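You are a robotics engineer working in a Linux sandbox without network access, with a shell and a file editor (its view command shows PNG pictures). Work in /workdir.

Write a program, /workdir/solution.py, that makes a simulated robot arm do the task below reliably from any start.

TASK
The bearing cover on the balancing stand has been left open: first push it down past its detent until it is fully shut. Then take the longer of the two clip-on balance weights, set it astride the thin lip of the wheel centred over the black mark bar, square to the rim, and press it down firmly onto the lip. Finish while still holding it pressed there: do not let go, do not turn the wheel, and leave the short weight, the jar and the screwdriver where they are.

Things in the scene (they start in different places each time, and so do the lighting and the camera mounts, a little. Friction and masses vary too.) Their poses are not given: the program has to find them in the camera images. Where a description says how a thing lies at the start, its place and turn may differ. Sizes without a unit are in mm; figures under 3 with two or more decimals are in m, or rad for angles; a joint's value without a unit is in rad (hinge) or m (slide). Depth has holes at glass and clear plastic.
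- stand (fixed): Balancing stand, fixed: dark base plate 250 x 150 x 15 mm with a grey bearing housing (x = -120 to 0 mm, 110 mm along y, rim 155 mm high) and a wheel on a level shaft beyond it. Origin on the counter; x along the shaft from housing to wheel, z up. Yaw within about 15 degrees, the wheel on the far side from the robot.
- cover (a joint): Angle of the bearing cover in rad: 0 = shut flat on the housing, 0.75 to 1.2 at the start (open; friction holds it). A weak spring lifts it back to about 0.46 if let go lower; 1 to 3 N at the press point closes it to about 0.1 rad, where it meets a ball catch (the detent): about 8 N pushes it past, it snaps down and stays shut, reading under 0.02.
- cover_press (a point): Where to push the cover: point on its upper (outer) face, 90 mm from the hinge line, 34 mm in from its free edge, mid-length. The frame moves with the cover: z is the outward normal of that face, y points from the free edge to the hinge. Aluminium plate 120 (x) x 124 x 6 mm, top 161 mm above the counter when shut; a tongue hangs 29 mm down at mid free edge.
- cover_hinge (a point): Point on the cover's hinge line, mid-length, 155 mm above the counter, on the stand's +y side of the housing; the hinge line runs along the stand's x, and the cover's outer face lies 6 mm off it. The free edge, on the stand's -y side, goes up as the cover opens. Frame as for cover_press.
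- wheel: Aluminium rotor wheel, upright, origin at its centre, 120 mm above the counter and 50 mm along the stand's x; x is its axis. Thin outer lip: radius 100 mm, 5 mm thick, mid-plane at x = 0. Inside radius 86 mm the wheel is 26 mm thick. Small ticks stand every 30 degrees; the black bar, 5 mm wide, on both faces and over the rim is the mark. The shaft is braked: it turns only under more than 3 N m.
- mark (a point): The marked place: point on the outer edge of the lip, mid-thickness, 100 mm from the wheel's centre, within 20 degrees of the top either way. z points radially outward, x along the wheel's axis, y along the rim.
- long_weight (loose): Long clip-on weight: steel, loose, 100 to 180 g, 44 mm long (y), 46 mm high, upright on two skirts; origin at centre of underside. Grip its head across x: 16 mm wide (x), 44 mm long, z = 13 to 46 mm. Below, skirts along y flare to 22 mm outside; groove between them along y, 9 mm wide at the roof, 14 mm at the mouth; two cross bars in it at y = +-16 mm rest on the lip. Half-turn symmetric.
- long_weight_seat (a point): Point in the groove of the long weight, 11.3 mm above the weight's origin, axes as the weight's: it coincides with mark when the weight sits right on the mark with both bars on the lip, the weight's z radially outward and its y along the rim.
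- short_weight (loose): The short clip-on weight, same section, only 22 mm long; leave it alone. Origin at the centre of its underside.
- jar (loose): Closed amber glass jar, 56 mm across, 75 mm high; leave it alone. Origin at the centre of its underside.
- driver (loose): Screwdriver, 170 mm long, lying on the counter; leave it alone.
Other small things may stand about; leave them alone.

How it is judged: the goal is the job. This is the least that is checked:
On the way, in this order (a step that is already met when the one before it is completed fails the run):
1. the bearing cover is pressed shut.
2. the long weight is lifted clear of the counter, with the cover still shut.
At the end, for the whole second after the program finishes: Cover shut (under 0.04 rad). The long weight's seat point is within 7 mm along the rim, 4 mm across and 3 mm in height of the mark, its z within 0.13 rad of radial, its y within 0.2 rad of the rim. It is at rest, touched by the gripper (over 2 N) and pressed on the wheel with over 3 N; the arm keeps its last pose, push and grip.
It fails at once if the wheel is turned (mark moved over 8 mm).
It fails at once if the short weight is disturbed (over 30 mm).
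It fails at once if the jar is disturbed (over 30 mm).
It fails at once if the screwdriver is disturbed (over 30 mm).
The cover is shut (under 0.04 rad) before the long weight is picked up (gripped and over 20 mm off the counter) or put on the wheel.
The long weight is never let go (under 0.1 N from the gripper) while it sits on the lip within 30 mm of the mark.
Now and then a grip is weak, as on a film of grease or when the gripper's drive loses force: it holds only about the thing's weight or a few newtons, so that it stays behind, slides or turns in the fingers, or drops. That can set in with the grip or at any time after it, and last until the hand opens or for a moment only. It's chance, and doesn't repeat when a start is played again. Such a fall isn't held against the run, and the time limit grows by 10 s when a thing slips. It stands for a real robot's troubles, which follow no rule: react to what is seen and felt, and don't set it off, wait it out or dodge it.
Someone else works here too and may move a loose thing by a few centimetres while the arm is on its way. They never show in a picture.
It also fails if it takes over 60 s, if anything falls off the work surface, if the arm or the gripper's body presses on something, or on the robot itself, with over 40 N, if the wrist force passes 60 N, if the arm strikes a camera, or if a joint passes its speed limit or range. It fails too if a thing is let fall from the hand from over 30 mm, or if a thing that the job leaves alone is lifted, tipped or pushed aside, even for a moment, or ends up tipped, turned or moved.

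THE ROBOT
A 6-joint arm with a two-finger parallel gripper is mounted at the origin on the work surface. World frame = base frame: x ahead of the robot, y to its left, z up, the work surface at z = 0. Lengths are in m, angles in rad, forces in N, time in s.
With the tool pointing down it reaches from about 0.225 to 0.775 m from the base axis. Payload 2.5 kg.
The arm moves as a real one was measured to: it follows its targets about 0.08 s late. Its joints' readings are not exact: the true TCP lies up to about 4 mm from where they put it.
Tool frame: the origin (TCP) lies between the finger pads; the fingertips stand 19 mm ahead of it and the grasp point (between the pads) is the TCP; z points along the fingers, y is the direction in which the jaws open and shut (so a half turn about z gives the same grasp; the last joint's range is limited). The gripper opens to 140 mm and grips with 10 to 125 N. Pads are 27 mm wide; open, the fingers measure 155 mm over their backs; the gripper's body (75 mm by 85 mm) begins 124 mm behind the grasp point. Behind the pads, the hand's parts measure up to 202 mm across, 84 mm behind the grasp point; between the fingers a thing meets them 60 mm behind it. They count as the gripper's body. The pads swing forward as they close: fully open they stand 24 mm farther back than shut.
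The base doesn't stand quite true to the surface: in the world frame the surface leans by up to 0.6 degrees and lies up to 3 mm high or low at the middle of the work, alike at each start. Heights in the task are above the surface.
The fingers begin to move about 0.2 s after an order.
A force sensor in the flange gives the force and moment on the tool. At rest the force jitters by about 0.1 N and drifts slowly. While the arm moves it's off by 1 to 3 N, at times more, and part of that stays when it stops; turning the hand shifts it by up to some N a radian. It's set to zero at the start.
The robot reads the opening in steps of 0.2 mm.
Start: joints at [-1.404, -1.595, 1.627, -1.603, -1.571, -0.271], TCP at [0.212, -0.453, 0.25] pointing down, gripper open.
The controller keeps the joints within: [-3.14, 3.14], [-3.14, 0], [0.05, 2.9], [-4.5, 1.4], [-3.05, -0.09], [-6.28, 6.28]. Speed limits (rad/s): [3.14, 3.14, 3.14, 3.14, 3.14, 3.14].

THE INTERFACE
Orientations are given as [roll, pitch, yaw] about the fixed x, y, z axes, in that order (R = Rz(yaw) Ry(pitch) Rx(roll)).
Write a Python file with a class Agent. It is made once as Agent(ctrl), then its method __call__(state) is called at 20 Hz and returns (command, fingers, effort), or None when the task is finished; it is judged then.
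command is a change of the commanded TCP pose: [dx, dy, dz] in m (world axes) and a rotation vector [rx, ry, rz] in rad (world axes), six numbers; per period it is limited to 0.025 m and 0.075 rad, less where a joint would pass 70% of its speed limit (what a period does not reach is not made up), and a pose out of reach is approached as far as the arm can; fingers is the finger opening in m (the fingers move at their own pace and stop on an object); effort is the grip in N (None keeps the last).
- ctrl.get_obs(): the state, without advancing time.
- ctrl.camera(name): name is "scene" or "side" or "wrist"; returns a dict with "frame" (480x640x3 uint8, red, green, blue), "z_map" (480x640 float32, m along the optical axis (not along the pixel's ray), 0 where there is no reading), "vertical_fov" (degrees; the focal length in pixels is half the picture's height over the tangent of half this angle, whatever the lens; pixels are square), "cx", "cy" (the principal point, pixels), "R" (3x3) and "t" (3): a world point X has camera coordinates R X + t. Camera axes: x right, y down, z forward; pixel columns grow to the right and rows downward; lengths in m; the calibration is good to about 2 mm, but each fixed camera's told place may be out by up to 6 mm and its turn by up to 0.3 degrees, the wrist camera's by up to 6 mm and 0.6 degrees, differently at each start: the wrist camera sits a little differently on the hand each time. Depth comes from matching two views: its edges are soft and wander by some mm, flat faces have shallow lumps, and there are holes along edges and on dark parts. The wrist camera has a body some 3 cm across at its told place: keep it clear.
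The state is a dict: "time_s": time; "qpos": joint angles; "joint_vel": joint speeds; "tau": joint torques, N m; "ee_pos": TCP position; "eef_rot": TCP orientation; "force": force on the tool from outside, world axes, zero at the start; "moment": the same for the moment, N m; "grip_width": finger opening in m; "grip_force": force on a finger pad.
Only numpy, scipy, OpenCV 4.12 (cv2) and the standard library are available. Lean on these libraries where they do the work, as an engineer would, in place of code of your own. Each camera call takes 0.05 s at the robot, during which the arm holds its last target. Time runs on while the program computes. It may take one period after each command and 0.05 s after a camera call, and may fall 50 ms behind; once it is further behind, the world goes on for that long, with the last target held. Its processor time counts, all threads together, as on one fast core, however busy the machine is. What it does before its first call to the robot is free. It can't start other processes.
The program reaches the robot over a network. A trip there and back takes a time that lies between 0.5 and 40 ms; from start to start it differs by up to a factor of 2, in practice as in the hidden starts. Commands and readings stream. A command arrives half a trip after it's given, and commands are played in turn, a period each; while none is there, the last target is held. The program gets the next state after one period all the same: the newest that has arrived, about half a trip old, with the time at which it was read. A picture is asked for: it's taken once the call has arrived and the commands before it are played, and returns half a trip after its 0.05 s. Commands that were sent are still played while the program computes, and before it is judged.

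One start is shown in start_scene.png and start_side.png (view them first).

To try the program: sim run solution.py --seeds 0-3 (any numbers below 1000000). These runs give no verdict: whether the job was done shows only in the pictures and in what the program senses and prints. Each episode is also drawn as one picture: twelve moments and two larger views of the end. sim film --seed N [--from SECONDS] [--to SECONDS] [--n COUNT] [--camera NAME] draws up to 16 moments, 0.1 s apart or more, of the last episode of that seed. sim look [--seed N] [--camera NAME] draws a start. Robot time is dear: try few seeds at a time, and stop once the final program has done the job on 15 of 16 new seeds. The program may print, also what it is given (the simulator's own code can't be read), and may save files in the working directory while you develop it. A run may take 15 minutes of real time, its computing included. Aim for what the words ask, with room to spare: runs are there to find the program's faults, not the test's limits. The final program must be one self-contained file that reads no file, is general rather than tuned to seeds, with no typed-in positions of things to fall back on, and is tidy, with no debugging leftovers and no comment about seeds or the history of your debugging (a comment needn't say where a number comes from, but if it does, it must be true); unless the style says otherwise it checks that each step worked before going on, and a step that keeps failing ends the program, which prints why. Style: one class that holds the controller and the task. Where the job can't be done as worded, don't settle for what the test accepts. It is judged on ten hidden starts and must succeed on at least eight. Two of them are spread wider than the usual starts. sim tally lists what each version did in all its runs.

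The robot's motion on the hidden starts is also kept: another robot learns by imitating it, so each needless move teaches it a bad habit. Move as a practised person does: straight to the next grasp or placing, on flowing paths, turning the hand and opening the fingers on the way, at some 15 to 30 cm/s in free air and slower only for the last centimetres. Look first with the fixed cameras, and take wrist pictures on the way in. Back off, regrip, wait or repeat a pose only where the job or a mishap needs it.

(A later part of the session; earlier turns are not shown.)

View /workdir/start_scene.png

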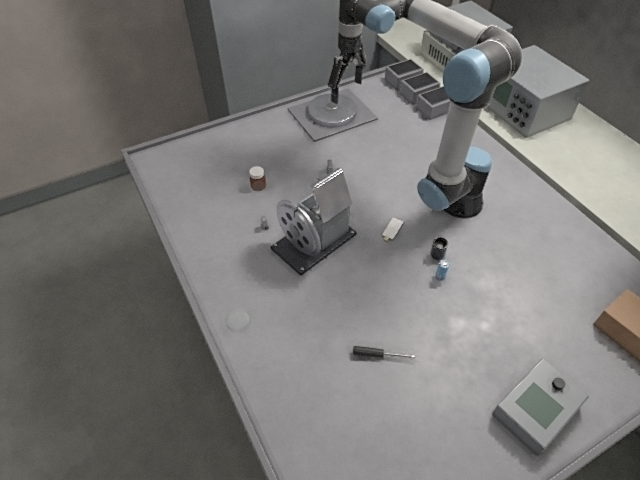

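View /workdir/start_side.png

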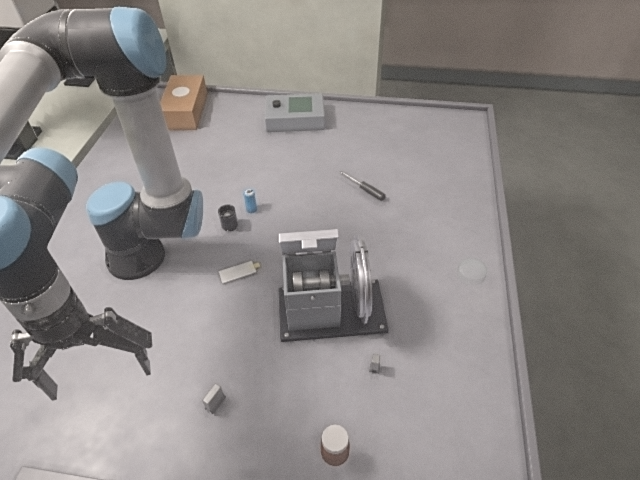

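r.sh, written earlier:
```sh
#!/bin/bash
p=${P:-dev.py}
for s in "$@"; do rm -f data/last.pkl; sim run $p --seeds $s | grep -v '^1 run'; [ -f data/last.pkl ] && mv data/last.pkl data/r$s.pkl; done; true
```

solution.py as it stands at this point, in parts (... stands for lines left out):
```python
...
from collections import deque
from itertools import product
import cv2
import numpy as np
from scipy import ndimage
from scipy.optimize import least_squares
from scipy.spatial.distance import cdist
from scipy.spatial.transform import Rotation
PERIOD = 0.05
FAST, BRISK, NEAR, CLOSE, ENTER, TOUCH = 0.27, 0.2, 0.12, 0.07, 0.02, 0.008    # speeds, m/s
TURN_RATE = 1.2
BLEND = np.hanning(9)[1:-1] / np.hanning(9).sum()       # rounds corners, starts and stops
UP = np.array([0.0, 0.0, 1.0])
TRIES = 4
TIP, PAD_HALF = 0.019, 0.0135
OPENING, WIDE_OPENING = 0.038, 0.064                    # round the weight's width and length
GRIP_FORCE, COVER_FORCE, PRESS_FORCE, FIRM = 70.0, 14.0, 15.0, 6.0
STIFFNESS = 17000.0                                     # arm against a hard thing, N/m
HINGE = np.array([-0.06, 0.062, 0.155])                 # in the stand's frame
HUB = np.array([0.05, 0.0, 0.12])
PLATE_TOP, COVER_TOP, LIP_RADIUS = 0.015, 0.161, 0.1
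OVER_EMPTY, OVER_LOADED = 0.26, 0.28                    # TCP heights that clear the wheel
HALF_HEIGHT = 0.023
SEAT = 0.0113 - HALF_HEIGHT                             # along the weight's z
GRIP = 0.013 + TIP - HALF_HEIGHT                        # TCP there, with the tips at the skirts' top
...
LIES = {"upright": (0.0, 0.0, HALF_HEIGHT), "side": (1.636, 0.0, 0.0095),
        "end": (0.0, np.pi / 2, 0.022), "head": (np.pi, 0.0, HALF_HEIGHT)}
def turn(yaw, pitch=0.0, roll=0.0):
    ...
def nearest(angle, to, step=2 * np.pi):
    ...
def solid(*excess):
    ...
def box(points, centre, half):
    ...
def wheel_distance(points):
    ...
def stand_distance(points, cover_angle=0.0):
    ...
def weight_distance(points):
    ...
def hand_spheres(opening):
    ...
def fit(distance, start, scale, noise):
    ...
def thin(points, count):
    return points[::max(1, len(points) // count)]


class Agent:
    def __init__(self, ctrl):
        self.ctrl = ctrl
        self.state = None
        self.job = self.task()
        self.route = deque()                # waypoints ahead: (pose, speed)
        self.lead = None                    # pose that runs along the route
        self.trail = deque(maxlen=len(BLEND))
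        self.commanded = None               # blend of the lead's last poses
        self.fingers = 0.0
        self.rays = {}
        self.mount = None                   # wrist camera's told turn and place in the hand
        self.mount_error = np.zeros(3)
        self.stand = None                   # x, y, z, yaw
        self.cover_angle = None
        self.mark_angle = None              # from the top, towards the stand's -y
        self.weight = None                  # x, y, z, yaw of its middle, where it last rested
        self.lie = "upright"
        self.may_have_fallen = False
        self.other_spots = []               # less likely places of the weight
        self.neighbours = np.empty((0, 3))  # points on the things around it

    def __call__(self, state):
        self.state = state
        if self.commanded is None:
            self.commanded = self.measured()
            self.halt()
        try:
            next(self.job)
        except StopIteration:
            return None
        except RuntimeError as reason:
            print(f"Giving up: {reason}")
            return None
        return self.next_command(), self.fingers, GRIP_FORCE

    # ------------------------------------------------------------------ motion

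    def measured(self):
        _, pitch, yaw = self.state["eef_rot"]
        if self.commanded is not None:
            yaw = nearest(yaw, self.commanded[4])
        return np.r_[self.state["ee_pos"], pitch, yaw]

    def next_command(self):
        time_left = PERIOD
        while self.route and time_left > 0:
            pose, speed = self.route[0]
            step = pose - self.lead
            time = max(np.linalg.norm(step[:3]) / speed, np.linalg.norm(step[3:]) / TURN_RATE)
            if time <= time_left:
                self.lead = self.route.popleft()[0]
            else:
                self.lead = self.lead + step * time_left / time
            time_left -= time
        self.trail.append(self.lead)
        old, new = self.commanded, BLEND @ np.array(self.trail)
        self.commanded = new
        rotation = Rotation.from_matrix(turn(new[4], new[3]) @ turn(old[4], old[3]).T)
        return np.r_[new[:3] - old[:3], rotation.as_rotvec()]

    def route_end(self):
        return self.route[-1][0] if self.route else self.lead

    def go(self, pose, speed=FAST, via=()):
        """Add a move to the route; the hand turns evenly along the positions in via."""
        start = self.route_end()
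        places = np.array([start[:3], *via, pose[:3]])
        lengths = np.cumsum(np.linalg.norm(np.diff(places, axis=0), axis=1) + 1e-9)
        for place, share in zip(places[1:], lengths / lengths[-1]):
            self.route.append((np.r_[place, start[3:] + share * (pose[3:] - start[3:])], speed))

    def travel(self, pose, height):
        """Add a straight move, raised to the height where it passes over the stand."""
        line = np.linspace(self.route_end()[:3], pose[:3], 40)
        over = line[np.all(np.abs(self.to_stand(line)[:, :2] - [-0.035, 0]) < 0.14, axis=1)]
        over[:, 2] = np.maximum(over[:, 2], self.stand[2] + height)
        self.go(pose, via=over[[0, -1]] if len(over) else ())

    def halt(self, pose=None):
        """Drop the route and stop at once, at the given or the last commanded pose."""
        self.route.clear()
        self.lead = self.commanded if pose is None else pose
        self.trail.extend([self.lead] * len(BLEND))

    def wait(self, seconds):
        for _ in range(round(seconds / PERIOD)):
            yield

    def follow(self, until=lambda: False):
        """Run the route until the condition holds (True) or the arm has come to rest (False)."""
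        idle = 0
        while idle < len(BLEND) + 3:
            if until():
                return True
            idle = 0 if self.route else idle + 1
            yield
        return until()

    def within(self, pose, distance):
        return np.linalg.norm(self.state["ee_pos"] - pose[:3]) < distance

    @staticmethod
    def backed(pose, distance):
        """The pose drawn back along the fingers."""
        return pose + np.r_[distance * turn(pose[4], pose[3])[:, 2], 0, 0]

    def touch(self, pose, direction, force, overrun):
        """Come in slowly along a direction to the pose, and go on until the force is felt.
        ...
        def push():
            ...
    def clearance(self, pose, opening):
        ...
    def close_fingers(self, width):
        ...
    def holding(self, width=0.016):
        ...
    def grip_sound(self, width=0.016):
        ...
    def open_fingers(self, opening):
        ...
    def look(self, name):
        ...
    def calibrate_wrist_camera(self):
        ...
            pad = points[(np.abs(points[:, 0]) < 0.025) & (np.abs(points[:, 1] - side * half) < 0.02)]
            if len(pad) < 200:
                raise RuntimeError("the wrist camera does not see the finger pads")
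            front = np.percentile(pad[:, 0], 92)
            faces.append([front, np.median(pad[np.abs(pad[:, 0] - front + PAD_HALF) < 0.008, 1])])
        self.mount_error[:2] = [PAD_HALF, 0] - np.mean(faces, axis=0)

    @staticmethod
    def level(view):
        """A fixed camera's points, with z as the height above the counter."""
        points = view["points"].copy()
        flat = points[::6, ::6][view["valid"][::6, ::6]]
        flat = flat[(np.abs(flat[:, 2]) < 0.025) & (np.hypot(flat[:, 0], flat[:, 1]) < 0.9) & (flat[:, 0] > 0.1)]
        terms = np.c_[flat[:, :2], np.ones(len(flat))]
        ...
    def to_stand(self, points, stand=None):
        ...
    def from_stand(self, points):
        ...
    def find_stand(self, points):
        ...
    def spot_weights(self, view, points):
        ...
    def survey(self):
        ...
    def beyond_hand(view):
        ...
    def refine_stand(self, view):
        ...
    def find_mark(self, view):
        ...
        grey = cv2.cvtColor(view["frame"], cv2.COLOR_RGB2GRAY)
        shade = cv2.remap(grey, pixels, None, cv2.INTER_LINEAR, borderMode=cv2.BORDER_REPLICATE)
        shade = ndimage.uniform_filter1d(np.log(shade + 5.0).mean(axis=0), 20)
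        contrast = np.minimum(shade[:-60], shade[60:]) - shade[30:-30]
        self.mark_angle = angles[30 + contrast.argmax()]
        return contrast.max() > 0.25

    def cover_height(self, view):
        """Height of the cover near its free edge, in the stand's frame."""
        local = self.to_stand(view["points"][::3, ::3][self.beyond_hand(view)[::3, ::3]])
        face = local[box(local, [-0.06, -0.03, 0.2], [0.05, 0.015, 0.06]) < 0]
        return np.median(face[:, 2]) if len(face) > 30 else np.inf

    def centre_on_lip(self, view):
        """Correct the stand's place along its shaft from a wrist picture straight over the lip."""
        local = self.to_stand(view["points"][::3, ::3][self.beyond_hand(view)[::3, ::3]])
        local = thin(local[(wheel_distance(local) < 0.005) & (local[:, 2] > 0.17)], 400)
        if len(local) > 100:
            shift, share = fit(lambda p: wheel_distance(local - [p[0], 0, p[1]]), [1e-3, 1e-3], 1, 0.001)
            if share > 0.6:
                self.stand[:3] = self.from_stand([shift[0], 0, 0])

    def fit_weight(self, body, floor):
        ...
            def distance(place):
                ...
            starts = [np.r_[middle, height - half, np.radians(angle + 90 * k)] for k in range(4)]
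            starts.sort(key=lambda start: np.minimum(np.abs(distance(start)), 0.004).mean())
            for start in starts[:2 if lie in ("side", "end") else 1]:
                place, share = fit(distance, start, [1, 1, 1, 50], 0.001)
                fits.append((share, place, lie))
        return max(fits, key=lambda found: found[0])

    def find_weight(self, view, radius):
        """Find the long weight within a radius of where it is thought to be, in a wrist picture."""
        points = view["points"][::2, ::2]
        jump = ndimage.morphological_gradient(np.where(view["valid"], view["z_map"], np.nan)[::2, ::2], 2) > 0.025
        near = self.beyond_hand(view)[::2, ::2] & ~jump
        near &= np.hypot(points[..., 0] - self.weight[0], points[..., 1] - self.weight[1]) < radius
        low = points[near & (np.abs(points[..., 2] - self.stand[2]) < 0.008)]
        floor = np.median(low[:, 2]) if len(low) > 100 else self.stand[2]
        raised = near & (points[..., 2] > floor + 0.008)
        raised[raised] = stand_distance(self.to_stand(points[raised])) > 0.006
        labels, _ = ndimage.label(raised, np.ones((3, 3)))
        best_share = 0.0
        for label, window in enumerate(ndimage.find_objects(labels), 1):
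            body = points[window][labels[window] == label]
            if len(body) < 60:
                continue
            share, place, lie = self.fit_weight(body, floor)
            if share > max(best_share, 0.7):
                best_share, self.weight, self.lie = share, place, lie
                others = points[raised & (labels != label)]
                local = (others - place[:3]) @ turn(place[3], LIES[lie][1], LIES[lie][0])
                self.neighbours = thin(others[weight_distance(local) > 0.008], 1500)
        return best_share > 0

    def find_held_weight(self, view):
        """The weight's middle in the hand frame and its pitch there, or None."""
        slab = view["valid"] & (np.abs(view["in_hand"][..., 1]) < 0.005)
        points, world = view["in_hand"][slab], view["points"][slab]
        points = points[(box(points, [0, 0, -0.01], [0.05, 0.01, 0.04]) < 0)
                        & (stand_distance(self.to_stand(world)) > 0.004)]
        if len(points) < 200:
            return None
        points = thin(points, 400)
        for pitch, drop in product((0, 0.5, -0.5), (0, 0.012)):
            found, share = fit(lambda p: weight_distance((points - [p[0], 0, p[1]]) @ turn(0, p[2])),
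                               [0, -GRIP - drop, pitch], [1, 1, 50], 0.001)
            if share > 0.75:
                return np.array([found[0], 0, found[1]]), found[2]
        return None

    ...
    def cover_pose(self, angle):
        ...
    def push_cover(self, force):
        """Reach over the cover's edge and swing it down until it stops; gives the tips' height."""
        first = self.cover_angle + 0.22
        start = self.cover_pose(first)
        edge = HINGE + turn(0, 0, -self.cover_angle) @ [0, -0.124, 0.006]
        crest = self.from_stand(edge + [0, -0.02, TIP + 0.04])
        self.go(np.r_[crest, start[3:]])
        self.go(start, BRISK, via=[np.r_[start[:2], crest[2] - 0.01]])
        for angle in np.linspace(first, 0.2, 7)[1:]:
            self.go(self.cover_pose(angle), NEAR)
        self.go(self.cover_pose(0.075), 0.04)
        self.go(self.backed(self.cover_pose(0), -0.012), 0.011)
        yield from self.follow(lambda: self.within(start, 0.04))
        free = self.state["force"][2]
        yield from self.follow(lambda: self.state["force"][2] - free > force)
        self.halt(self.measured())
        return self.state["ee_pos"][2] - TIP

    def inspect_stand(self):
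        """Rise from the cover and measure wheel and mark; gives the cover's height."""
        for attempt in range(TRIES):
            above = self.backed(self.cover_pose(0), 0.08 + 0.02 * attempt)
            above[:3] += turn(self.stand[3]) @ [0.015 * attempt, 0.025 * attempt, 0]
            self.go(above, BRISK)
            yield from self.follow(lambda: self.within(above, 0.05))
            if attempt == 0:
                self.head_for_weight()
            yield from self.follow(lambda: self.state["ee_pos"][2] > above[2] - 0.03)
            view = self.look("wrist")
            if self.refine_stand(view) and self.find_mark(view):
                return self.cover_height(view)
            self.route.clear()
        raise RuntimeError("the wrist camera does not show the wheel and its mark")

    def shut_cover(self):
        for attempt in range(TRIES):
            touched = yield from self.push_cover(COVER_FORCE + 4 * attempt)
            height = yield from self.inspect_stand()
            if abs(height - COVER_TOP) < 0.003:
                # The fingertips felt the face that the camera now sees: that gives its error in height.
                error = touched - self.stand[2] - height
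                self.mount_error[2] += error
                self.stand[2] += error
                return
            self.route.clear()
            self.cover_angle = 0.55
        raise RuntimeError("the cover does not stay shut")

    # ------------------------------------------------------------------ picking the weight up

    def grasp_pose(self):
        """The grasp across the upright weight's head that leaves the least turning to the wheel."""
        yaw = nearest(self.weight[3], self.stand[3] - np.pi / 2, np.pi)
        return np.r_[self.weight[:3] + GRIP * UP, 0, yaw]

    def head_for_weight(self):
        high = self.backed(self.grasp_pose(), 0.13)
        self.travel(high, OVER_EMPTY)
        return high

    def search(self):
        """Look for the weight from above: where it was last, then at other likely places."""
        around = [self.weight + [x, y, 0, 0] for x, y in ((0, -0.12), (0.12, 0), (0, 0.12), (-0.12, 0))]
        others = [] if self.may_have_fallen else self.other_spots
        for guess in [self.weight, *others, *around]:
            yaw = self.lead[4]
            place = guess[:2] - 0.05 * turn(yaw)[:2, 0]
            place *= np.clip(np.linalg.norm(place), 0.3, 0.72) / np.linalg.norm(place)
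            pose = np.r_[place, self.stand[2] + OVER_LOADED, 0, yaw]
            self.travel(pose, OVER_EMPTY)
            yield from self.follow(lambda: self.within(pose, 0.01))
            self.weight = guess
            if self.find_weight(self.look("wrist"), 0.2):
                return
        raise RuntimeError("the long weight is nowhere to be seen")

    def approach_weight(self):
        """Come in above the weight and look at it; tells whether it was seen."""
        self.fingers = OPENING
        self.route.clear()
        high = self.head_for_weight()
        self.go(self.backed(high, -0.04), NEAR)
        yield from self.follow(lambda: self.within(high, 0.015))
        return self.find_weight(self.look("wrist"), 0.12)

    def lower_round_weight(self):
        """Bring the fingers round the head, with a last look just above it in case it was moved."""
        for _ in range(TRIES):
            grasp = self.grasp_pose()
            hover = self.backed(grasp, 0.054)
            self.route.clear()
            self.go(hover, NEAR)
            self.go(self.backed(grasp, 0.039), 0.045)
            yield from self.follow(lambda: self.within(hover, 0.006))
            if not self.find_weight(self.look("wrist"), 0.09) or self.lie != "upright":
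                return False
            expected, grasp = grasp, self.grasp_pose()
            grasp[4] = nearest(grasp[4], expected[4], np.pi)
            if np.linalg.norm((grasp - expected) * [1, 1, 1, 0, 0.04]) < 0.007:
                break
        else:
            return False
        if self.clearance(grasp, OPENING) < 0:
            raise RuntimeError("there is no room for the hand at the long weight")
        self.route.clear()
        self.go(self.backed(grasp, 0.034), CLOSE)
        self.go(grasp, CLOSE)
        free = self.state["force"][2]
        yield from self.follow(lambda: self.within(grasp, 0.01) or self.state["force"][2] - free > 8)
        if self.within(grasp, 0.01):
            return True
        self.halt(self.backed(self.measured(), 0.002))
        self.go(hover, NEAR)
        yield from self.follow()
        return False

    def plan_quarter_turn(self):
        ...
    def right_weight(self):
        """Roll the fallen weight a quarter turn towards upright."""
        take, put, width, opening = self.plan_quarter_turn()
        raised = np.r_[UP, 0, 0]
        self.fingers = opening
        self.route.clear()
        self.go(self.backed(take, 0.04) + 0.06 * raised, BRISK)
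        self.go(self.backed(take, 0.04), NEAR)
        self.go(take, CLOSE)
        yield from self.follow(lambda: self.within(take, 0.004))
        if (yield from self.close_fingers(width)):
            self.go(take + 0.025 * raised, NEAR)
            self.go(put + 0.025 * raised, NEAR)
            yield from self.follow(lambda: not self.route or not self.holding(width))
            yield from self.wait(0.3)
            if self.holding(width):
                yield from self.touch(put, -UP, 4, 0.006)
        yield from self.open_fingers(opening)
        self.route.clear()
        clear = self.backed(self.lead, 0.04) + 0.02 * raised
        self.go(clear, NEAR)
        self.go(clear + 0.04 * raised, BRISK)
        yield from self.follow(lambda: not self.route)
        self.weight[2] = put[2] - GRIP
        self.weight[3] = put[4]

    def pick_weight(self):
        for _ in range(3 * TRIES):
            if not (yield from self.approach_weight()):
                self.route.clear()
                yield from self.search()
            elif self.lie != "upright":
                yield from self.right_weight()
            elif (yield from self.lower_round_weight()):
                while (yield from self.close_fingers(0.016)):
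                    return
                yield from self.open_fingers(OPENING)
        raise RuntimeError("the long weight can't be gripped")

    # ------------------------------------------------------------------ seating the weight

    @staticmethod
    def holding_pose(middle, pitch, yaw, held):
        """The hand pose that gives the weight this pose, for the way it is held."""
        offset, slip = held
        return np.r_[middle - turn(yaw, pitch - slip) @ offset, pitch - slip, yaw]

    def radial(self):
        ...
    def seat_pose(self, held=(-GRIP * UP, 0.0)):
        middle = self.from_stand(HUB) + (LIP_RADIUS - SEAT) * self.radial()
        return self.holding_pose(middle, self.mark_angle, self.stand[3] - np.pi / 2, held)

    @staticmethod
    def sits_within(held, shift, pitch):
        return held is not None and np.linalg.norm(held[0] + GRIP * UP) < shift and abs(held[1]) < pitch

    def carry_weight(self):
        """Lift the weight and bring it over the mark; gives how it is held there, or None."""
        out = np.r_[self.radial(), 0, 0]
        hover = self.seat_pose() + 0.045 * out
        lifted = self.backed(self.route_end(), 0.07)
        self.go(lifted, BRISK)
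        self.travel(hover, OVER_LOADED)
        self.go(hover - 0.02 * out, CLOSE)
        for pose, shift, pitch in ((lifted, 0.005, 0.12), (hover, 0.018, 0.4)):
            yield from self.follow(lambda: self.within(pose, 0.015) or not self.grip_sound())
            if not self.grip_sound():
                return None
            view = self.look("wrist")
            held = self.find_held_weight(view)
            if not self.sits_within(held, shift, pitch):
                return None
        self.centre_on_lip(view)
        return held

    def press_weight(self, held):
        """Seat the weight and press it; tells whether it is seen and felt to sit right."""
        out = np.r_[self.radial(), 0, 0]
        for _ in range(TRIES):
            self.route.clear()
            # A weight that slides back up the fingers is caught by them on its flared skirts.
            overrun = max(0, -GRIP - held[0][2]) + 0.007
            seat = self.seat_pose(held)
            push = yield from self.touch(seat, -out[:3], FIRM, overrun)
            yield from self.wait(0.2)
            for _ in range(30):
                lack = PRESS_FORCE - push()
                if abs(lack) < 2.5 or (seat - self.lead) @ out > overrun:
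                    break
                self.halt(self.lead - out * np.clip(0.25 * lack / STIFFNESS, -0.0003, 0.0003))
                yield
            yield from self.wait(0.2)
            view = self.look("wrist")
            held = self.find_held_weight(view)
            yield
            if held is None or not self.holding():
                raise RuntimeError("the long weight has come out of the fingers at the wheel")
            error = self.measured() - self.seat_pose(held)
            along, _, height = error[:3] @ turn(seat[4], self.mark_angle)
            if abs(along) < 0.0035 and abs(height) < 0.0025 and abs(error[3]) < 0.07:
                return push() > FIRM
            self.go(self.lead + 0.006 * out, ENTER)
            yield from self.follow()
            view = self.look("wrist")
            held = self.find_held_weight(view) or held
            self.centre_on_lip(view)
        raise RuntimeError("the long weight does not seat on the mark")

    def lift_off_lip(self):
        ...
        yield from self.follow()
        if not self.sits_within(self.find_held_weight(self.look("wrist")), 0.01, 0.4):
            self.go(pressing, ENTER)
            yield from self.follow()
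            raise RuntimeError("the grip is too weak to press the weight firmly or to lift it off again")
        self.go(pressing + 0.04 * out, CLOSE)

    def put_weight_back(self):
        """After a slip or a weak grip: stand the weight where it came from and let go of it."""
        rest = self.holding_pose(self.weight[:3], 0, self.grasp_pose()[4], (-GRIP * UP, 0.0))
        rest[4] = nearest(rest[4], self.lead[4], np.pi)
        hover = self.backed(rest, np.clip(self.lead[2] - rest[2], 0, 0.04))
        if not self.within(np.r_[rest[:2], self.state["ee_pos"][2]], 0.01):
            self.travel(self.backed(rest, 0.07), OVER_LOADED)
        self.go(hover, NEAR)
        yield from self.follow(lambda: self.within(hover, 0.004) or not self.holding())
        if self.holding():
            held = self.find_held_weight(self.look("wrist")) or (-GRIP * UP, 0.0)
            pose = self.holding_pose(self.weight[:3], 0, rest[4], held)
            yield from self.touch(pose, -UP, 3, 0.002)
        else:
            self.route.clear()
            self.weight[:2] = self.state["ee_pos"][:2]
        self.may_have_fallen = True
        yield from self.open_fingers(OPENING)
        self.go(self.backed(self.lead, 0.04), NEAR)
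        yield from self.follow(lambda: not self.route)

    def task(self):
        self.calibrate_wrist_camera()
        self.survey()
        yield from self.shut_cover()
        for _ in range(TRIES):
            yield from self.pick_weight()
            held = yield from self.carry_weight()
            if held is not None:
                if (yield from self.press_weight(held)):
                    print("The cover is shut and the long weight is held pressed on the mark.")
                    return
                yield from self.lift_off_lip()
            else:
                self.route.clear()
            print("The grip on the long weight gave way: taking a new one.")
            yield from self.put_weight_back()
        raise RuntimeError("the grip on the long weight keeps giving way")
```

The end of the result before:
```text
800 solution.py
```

```bash
cd /workdir; cat > ed.py <<'E'
s=open('solution.py').read()
def rep(a,b):
    global s
    assert s.count(a)==1,(s.count(a),a); s=s.replace(a,b)
def repfn(name,new):
    global s
    i=s.index('    def %s('%name); import re
    m=re.search(r'\n\n    (def |@|# ---)',s[i:]); j=i+m.start()+1 if m else len(s)
    s=s[:i]+new.lstrip('\n')+s[j:]
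def save(): open('solution.py','w').write(s)
E
cat > e1.py <<'E'
exec(open('ed.py').read())
rep("        self.state = None\n","        self.state = None\n        self.forces = deque(maxlen=4)\n")
rep("        self.state = state\n","        self.state = state\n        self.forces.append(state[\"force\"])\n")
repfn('touch','''
    def touch(self, pose, direction, overrun, width=0.016):
        """Bring the held weight slowly along a direction to the pose, and on until it bears firmly.

        Gives a function that reads the force of the contact along that direction.
        """
        back = np.r_[-direction, 0, 0]
        self.go(pose + 0.014 * back, CLOSE)
        self.go(pose + 0.003 * back, ENTER)
        self.go(pose - overrun * back, TOUCH)
        free = np.mean(self.forces, axis=0)

        def push():
            return (free - self.state["force"]) @ direction

        yield from self.follow(lambda: self.within(pose, 0.016) or push() > FIRM or not self.holding(width))
        if push() < FIRM:
            free = np.mean(self.forces, axis=0)
        yield from self.follow(lambda: push() > FIRM or not self.holding(width))
        self.halt()
        return push
''')
rep('''    @staticmethod
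    def backed''','''    def over(self, pose, height):
        """Whether the TCP is straight over the pose, at no more than this height."""
        offset = self.state["ee_pos"] - pose[:3]
        return np.hypot(*offset[:2]) < 0.005 and offset[2] < height

    @staticmethod
    def backed''')
rep('''        jump = ndimage.morphological_gradient(np.where(view["valid"], view["z_map"], np.nan)[::2, ::2], 2) > 0.025
        near = self.beyond_hand(view)[::2, ::2] & ~jump
''','''        depth = view["z_map"][::2, ::2]
        jump = cv2.dilate(depth, None) - cv2.erode(np.where(depth > 0, depth, np.inf), None)
        near = self.beyond_hand(view)[::2, ::2] & (jump < 0.065)
''')
rep('''        free = self.state["force"][2]
        yield from self.follow(lambda: self.state["force"][2] - free > force)''','''        free = np.mean(self.forces, axis=0)[2]
        yield from self.follow(lambda: self.state["force"][2] - free > force)''')
rep('''            yield from self.follow(lambda: self.within(above, 0.05))
            if attempt == 0:
                self.head_for_weight()
            yield from self.follow(lambda: self.state["ee_pos"][2] > above[2] - 0.03)
''','''            if attempt == 0:
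                self.travel(self.backed(self.grasp_pose(), 0.13), OVER_EMPTY)
            yield from self.follow(lambda: self.within(above, 0.03))
''')
i=s.index('    def head_for_weight'); j=s.index('    def search'); s=s[:i]+s[j:]
repfn('search','''
    def search(self):
        """Look for the weight from above: where it was last, then at other likely places."""
        around = [self.weight + [x, y, 0, 0] for x, y in ((0, -0.12), (0.12, 0), (0, 0.12), (-0.12, 0))]
        others = [] if self.may_have_fallen else self.other_spots
        self.route.clear()
        for guess in [self.weight, *others, *around]:
            yaw = self.lead[4]
            place = guess[:2] - 0.05 * turn(yaw)[:2, 0]
            place *= np.clip(np.linalg.norm(place), 0.3, 0.72) / np.linalg.norm(place)
            pose = np.r_[place, np.clip(self.lead[2], 0.17, OVER_LOADED), 0, yaw]
            if self.clearance(pose, OPENING) < 0.03:
                pose[2] = OVER_LOADED
            self.travel(pose, OVER_EMPTY)
            yield from self.follow(lambda: self.within(pose, 0.005))
            self.weight = guess
            if self.find_weight(self.look("wrist"), 0.2):
                return
        raise RuntimeError("the long weight is nowhere to be seen")
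''')
repfn('approach_weight','''
    def approach_weight(self):
        """Come in above the weight and look at it; tells whether it was seen."""
        low = self.backed(self.grasp_pose(), 0.09)
        if self.clearance(low, OPENING) < 0.005:
            raise RuntimeError("the hand can't get to the long weight")
        self.fingers = OPENING
        self.route.clear()
        self.travel(self.backed(low, np.clip(self.lead[2] - low[2], 0, 0.04)), OVER_EMPTY)
        self.go(low, NEAR)
        yield from self.follow(lambda: self.within(low, 0.05))
        return self.find_weight(self.look("wrist"), 0.12)
''')
rep("yield from self.follow(lambda: self.within(hover, 0.006))","yield from self.follow(lambda: self.over(grasp, 0.06))")
rep('''        free = self.state["force"][2]
        yield from self.follow(lambda: self.within(grasp''','''        free = np.mean(self.forces, axis=0)[2]
        yield from self.follow(lambda: self.within(grasp''')
rep("yield from self.touch(put, -UP, 4, 0.006)","yield from self.touch(put, -UP, 0.006, width)")
rep('''        self.weight[2] = put[2] - GRIP
        self.weight[3] = put[4]
''','''        self.weight[2] += HALF_HEIGHT - LIES[self.lie][2]
        self.weight[3] = put[4]
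''')
repfn('pick_weight','''
    def pick_weight(self):
        """Get the long weight gripped by its head, righting it first if it has fallen over."""
        close = self.over(self.weight, 0.08)
        for _ in range(3 * TRIES):
            if not close and not (yield from self.approach_weight()):
                yield from self.search()
            elif self.lie != "upright":
                yield from self.right_weight()
            else:
                close = yield from self.lower_round_weight()
                if close:
                    if (yield from self.close_fingers(0.016)):
                        return
                    yield from self.open_fingers(OPENING)
        raise RuntimeError("the long weight can't be gripped")
''')
repfn('carry_weight','''
    def carry_weight(self):
        """Lift the weight and bring it over the mark; gives how it is held there, or None."""
        out = np.r_[self.radial(), 0, 0]
        hover = self.seat_pose() + 0.025 * out
        lifted = self.backed(self.route_end(), 0.07)
        self.go(lifted, BRISK)
        self.travel(hover + 0.02 * out, OVER_LOADED)
        self.go(hover, CLOSE)
        # A slip just after the lift calls for a new grip; over the wheel a small one is allowed for.
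        for pose, shift, pitch in ((lifted, 0.005, 0.12), (hover, 0.018, 0.4)):
            yield from self.follow(lambda: self.within(pose, 0.027) or not self.grip_sound())
            if not self.grip_sound():
                return None
            view = self.look("wrist")
            held = self.find_held_weight(view)
            if not self.sits_within(held, shift, pitch):
                return None
        self.centre_on_lip(view)
        return held
''')
rep("self.touch(seat, -out[:3], FIRM, overrun)","self.touch(seat, -out[:3], overrun)")
repfn('put_weight_back','''
    def put_weight_back(self):
        """After a slip or a weak grip: stand the weight where it came from, or find where it fell."""
        self.may_have_fallen = True
        rest = self.grasp_pose()
        rest[4] = nearest(rest[4], self.lead[4], np.pi)
        hover = self.backed(rest, 0.04)
        if np.linalg.norm(self.route_end()[:2] - rest[:2]) > 0.03:
            self.travel(self.backed(rest, 0.07), OVER_LOADED)
        self.go(hover, NEAR)
        yield from self.follow(lambda: self.over(rest, 0.045) or not self.holding())
        self.route.clear()
        if self.holding():
            held = self.find_held_weight(self.look("wrist")) or (-GRIP * UP, 0.0)
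            yield from self.touch(self.holding_pose(self.weight[:3], 0, rest[4], held), -UP, 0.002)
        if self.holding():
            yield from self.open_fingers(OPENING)
        else:
            self.fingers = OPENING
            self.weight[:2] = self.state["ee_pos"][:2]
            self.go(self.backed(self.lead, 0.02), BRISK)
            yield from self.follow(lambda: not self.route)
            yield from self.search()
''')
save()
E
python3 e1.py; cat >> dev.py <<'E'
def spy(name,fmt):
    f=getattr(Base,name)
    def g(s,*a):
        t=time.process_time(); r=f(s,*a); print('%.2f'%s.state['time_s'],name,fmt(s,r),'%.0fms'%((time.process_time()-t)*1e3)); return r
    setattr(Agent,name,g)
spy('find_weight',lambda s,r:(r,s.lie,s.weight,len(s.neighbours)))
spy('find_held_weight',lambda s,r:r and (r[0]*1e3,round(float(r[1]),3),'grip',round(s.state['grip_force']),'F',s.state['force'].round(1),'err',((s.measured()-s.seat_pose(r))[:3]@turn(s.stand[3]-np.pi/2,s.mark_angle)*1e3).round(1)))
spy('cover_height',lambda s,r:(round(float(r),4),round(float(s.mark_angle),3),s.stand))
E
./r.sh 7 9 10 11
```

```text
seed 7: ran (13.87 s)
  peaks (forces smoothed over 0.04 s; joint_speed as a share of its limit): {'wrist_N': 25.85, 'joint_speed': 0.31}
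  printed:
    5.12 cover_height (0.1634, 0.262, array([ 0.5077,  0.0074, -0.0001, -0.1342])) 4ms
    6.65 find_weight (np.True_, 'upright', array([ 0.6228, -0.287 ,  0.0216,  1.5285]), 24) 10ms
    7.38 find_weight (np.True_, 'upright', array([ 0.6231, -0.2871,  0.0219,  1.5566]), 3) 8ms
    9.07 find_held_weight (array([ 0.2737,  0.    , -8.9666]), 0.009, 'grip', 69, 'F', array([ 0. , -1.6, -1.8]), 'err', array([275.8, 103.4, -83.5])) 4ms
    10.49 find_held_weight (array([ 0.5402,  0.    , -8.8974]), 0.006, 'grip', 69, 'F', array([-0.1, -1.2, -0.5]), 'err', array([ 7.5,  3.2, 44.5])) 4ms
    12.28 find_held_weight (array([ 0.3758,  0.    , -8.9169]), 0.009, 'grip', 71, 'F', array([-1.4, -5. , 10.6]), 'err', array([-0.2,  0.3,  0.6])) 4ms
    The cover is shut and the long weight is held pressed on the mark.
seed 7 drawn, picture: /workdir/pics/film_31_7.png
seed 9: ran (14.13 s)
  peaks (forces smoothed over 0.04 s; joint_speed as a share of its limit): {'wrist_N': 21.64, 'joint_speed': 0.26}; upsets: ['long_weight was moved 22 mm at 6.7 s']
  printed:
    5.62 cover_height (0.1631, 0.282, array([ 0.5579,  0.0618, -0.0023,  0.1387])) 0ms
    6.91 find_weight (np.True_, 'upright', array([ 0.5953, -0.2172,  0.0218,  2.2034]), 92) 8ms
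    7.63 find_weight (np.True_, 'upright', array([ 0.5952, -0.2162,  0.0222,  2.2061]), 420) 12ms
    9.32 find_held_weight (array([ 0.4224,  0.    , -8.4855]), -0.003, 'grip', 70, 'F', array([-0.5,  0.4, -3.7]), 'err', array([279.6, -51.5, -77.9])) 4ms
    10.70 find_held_weight (array([ 0.6574,  0.    , -8.4115]), -0.004, 'grip', 70, 'F', array([-0.7,  0.1, -3.2]), 'err', array([ 8.6, -1.8, 45.9])) 4ms
    12.53 find_held_weight (array([ 0.4483,  0.    , -8.382 ]), 0.004, 'grip', 71, 'F', array([-2.9, -5. ,  9.5]), 'err', array([-0.1,  0.2,  0.4])) 8ms
    The cover is shut and the long weight is held pressed on the mark.
seed 9 drawn, picture: /workdir/pics/film_32_9.png
seed 10: ran (14.69 s)
  peaks (forces smoothed over 0.04 s; joint_speed as a share of its limit): {'wrist_N': 22.54, 'joint_speed': 0.29}
  printed:
    5.47 cover_height (0.1623, -0.258, array([ 0.6197, -0.0303, -0.0051, -0.1755])) 0ms
    6.86 find_weight (np.True_, 'upright', array([ 0.5352, -0.3469,  0.0219,  1.1636]), 26) 8ms
    7.59 find_weight (np.True_, 'upright', array([ 0.5352, -0.3469,  0.0226,  4.3045]), 4) 8ms
    9.28 find_held_weight (array([-0.5657,  0.    , -8.6584]), -0.003, 'grip', 69, 'F', array([ 0.3,  0.5, -3. ]), 'err', array([ 304.9,  -77.9, -239.7])) 4ms
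    11.06 find_held_weight (array([-0.5835,  0.    , -8.7059]), -0.004, 'grip', 69, 'F', array([ 0.4,  2.2, -2.5]), 'err', array([15.9, -3.6, 39.9])) 4ms
    13.08 find_held_weight (array([-0.712 ,  0.    , -8.6638]), -0.002, 'grip', 71, 'F', array([-1. ,  3.7, 10.7]), 'err', array([-0.1,  0.2,  1.2])) 4ms
    The cover is shut and the long weight is held pressed on the mark.
seed 10 drawn, picture: /workdir/pics/film_33_10.png
seed 11: ran (13.77 s)
  peaks (forces smoothed over 0.04 s; joint_speed as a share of its limit): {'wrist_N': 23.94, 'joint_speed': 0.53}
  printed:
    5.13 cover_height (0.1638, 0.295, array([ 0.52  ,  0.0142, -0.0047, -0.2348])) 0ms
    6.32 find_weight (np.True_, 'upright', array([ 0.4715, -0.2149,  0.022 ,  2.7403]), 27) 4ms
    7.05 find_weight (np.True_, 'upright', array([ 0.473 , -0.2144,  0.0222,  5.8829]), 7) 8ms
    8.73 find_held_weight (array([-0.4355,  0.    , -8.5003]), 0.021, 'grip', 69, 'F', array([ 1.3, -0. , -1.5]), 'err', array([233.2, -42.5, -87.5])) 4ms
    10.12 find_held_weight (array([-0.2406,  0.    , -8.4765]), 0.012, 'grip', 69, 'F', array([-0.1, -0.1, -1. ]), 'err', array([ 6.9, -1.7, 45.8])) 4ms
    12.15 find_held_weight (array([-0.3568,  0.    , -8.505 ]), 0.023, 'grip', 71, 'F', array([-4. , -4.1, 10.7]), 'err', array([-0.1,  0.4,  0.8])) 4ms
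    The cover is shut and the long weight is held pressed on the mark.
seed 11 drawn, picture: /workdir/pics/film_34_11.png
```

```bash
cd /workdir; cat > e2.py <<'E'
exec(open('ed.py').read())
rep("abs(height - COVER_TOP) < 0.003:","abs(height - COVER_TOP) < 0.006:    # unlatched, it stands 9 mm higher or more")
rep("self.from_stand([shift[0], 0, 0])","self.from_stand([shift[0], 0, shift[1] / 2])")
rep("Correct the stand's place along its shaft from","Correct the stand's place along its shaft and in height from")
rep("abs(height) < 0.0025","abs(height) < 0.003")
save()
E
python3 e2.py
cat > inj.py <<'E'
exec(open('/workdir/dev.py').read())
Dev=Agent
MODE=open('/workdir/mode.txt').read().strip()
class Agent(Dev):
    first=True; weak=False; over_f=None
    def __call__(s,st):
        r=Dev.__call__(s,st)
        if r is None: return r
        if s.fingers>0: s.weak=False
        return r[0],(r[1] if s.over_f is None else s.over_f),(10 if s.weak else r[2])
    def tip(s,across,lean,half):
        s.go(s.lead+[0,0,.006,0,0],.05); p=s.route_end().copy(); p[3]=lean; p[2]=half; s.go(p,.05); yield from s.follow()
        s.fingers=across; yield from s.wait(.8); s.go(s.lead+[0,0,.08,0,0],.1); yield from s.follow()
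    def carry_weight(s):
        if not s.first: return (yield from Base.carry_weight(s))
        s.first=False
        if MODE in('side','end','head'):
            if MODE=='end': yield from s.tip(.05,.95,.040)
            else:
                g=s.lead.copy(); s.fingers=.064; yield from s.wait(.6); s.go(g+[0,0,.06,0,0]); g[4]+=np.pi/2; s.go(g+[0,0,.06,0,0]); yield from s.follow(); s.go(g,.08); yield from s.follow()
                yield from s.close_fingers(.044); yield from s.tip(.07,.7,.036)
            s.go(np.r_[s.lead[:2],.27,0,-1.5]); s.fingers=0; yield from s.follow(); print('tipped',s.state['time_s'])
            return None
        g=Base.carry_weight(s); n=0
        while True:
            try: next(g)
            except StopIteration as e: return e.value
            n+=1
            if MODE=='weak' and n==20: s.weak=True
            if MODE=='behind': s.over_f=.024 if n<5 else None
            yield
E
echo side > mode.txt; P=inj.py ./r.sh 1; echo end > mode.txt; P=inj.py ./r.sh 5; echo weak > mode.txt; P=inj.py ./r.sh 6; echo behind > mode.txt; P=inj.py ./r.sh 8
```

```text
seed 1: ran (35.94 s)
  peaks (forces smoothed over 0.04 s; joint_speed as a share of its limit): {'wrist_N': 21.18, 'joint_speed': 0.7}
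  printed:
    5.26 cover_height (0.1629, -0.045, array([ 0.5632,  0.0391, -0.0003,  0.2282])) 4ms
    6.93 find_weight (np.True_, 'upright', array([ 0.3938, -0.3626,  0.0225,  3.7798]), 8) 10ms
    7.67 find_weight (np.True_, 'upright', array([ 0.3929, -0.3624,  0.0226,  0.6465]), 7) 7ms
    tipped 17.7417
    The grip on the long weight gave way: taking a new one.
    18.39 find_weight (np.True_, 'side', array([ 0.3916, -0.3621,  0.0088,  0.6658]), 679) 8ms
    19.52 find_weight (np.True_, 'side', array([ 0.3933, -0.3632,  0.0089,  0.6879]), 13) 8ms
    26.80 find_weight (np.True_, 'upright', array([ 0.3917, -0.3623,  0.0221,  3.8234]), 10) 23ms
    28.32 find_weight (np.True_, 'upright', array([ 0.3916, -0.3614,  0.0226,  0.7095]), 3) 20ms
    30.10 find_held_weight (array([-0.2757,  0.    , -7.979 ]), 0.019, 'grip', 69, 'F', array([-7.3,  0.4, -1.9]), 'err', array([ 349.3, -306.8, -171.6])) 7ms
    32.17 find_held_weight (array([-0.8206,  0.    , -8.0272]), 0.019, 'grip', 69, 'F', array([-0.1,  0.1, -1.5]), 'err', array([11.1, -9. , 42.9])) 4ms
    34.36 find_held_weight (array([-0.4394,  0.    , -7.9006]), 0.024, 'grip', 70, 'F', array([-4.5,  0.9, 11.9]), 'err', array([1.3, 0.6, 0.5])) 7ms
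    The cover is shut and the long weight is held pressed on the mark.
seed 1 drawn, picture: /workdir/pics/film_35_1.png
seed 5: ran (27.68 s)
  peaks (forces smoothed over 0.04 s; joint_speed as a share of its limit): {'wrist_N': 48.88, 'joint_speed': 0.53}
  printed:
    5.17 cover_height (0.1631, -0.08, array([ 0.6326, -0.0096, -0.004 , -0.1125])) 0ms
    6.41 find_weight (np.True_, 'upright', array([ 0.5157, -0.2183,  0.0219,  2.4653]), 41) 10ms
    7.13 find_weight (np.True_, 'upright', array([ 0.516 , -0.2185,  0.0221,  2.5179]), 5) 8ms
    tipped 13.4667
    The grip on the long weight gave way: taking a new one.
    14.12 find_weight (np.True_, 'upright', array([ 0.4993, -0.2089,  0.0218,  2.5341]), 1003) 16ms
    15.15 find_weight (np.True_, 'upright', array([ 0.501 , -0.2087,  0.0219,  2.5152]), 27) 20ms
    15.88 find_weight (np.True_, 'upright', array([ 0.5011, -0.2084,  0.0221,  5.6487]), 2) 24ms
    The grip on the long weight gave way: taking a new one.
    17.36 find_held_weight None 23ms
    19.34 find_weight (False, 'upright', array([ 0.5011, -0.2084,  0.0221,  5.6487]), 2) 5ms
    19.82 find_weight (np.True_, 'upright', array([ 0.5014, -0.2087,  0.0222,  5.6626]), 14) 20ms
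    19.82 find_weight (np.True_, 'upright', array([ 0.5012, -0.2093,  0.022 ,  2.4941]), 4) 20ms
    22.23 find_held_weight (array([ 0.4341,  0.    , -8.6355]), 0.011, 'grip', 69, 'F', array([-0.4, -0.8, -1.5]), 'err', array([ 209.8, -157.8, -172.6])) 4ms
    23.76 find_held_weight (array([-0.0256,  0.    , -8.7313]), 0.004, 'grip', 69, 'F', array([ 2.5,  0.8, -1.7]), 'err', array([ 16.4, -11.5,  42.6])) 4ms
    26.09 find_held_weight (array([ 0.1843,  0.    , -8.6825]), 0.015, 'grip', 71, 'F', array([-0.3,  1.4, 11.6]), 'err', array([0.3, 0.2, 0.6])) 4ms
    The cover is shut and the long weight is held pressed on the mark.
seed 5 drawn, picture: /workdir/pics/film_36_5.png
seed 6: ran (15.57 s)
  peaks (forces smoothed over 0.04 s; joint_speed as a share of its limit): {'wrist_N': 25.53, 'joint_speed': 0.29}
  printed:
    6.02 cover_height (0.1628, 0.095, array([ 0.5422,  0.1386,  0.0043, -0.0613])) 4ms
    7.60 find_weight (np.True_, 'upright', array([ 0.5659, -0.2311,  0.0222,  0.0002]), 21) 8ms
    8.38 find_weight (np.True_, 'upright', array([ 0.5653, -0.231 ,  0.0218,  3.1277]), 4) 8ms
    10.07 find_held_weight (array([ 0.3643,  0.    , -8.9831]), -0.008, 'grip', 69, 'F', array([ 0.4, -8.4, -0.2]), 'err', array([ 368.7,   -4.3, -122.1])) 4ms
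    11.75 find_held_weight (array([ 0.0684,  0.    , -9.0346]), -0.011, 'grip', 69, 'F', array([ 2.9, -0.6,  0.1]), 'err', array([11.7, -0.1, 43.7])) 4ms
    13.98 find_held_weight (array([ 0.0281,  0.    , -8.9165]), -0.01, 'grip', 70, 'F', array([-0.9, -3.2, 11.9]), 'err', array([-0. ,  0.3, -0.1])) 4ms
    The cover is shut and the long weight is held pressed on the mark.
seed 6 drawn, picture: /workdir/pics/film_37_6.png
seed 8: ran (26.72 s)
  peaks (forces smoothed over 0.04 s; joint_speed as a share of its limit): {'wrist_N': 19.56, 'joint_speed': 0.7}; upsets: ['long_weight was moved 16 mm at 6.9 s']
  printed:
    5.72 cover_height (0.1639, -0.07, array([0.5695, 0.0692, 0.0005, 0.1397])) 2ms
    7.16 find_weight (np.True_, 'upright', array([ 0.5713, -0.2509,  0.022 ,  4.3787]), 32) 6ms
    7.94 find_weight (np.True_, 'upright', array([ 0.5723, -0.2509,  0.0218,  1.2374]), 7) 8ms
    The grip on the long weight gave way: taking a new one.
    9.37 find_held_weight None 28ms
    10.30 find_weight (np.True_, 'side', array([ 0.5436, -0.2387,  0.0091,  4.3382]), 1565) 8ms
    10.82 find_weight (np.True_, 'side', array([ 0.5434, -0.2387,  0.0087,  4.3958]), 250) 12ms
    18.01 find_weight (np.True_, 'upright', array([ 0.543 , -0.2391,  0.0248,  2.0939]), 544) 20ms
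    19.64 find_weight (np.True_, 'upright', array([ 0.5413, -0.2384,  0.0219,  2.0389]), 10) 19ms
    21.47 find_held_weight (array([-0.5435,  0.    , -9.0362]), -0.01, 'grip', 69, 'F', array([-0.3, -1.2, -2. ]), 'err', array([ 296.2, -120.5, -176.8])) 8ms
    23.10 find_held_weight (array([-0.4792,  0.    , -9.0375]), -0.002, 'grip', 69, 'F', array([-1.2,  2.8, -0.2]), 'err', array([15.5, -6.2, 42.1])) 4ms
    25.12 find_held_weight (array([-0.1596,  0.    , -9.0798]), -0.009, 'grip', 71, 'F', array([-3.1,  2.6, 11.4]), 'err', array([0.4, 0.2, 0.4])) 4ms
    The cover is shut and the long weight is held pressed on the mark.
seed 8 drawn, picture: /workdir/pics/film_38_8.png
```

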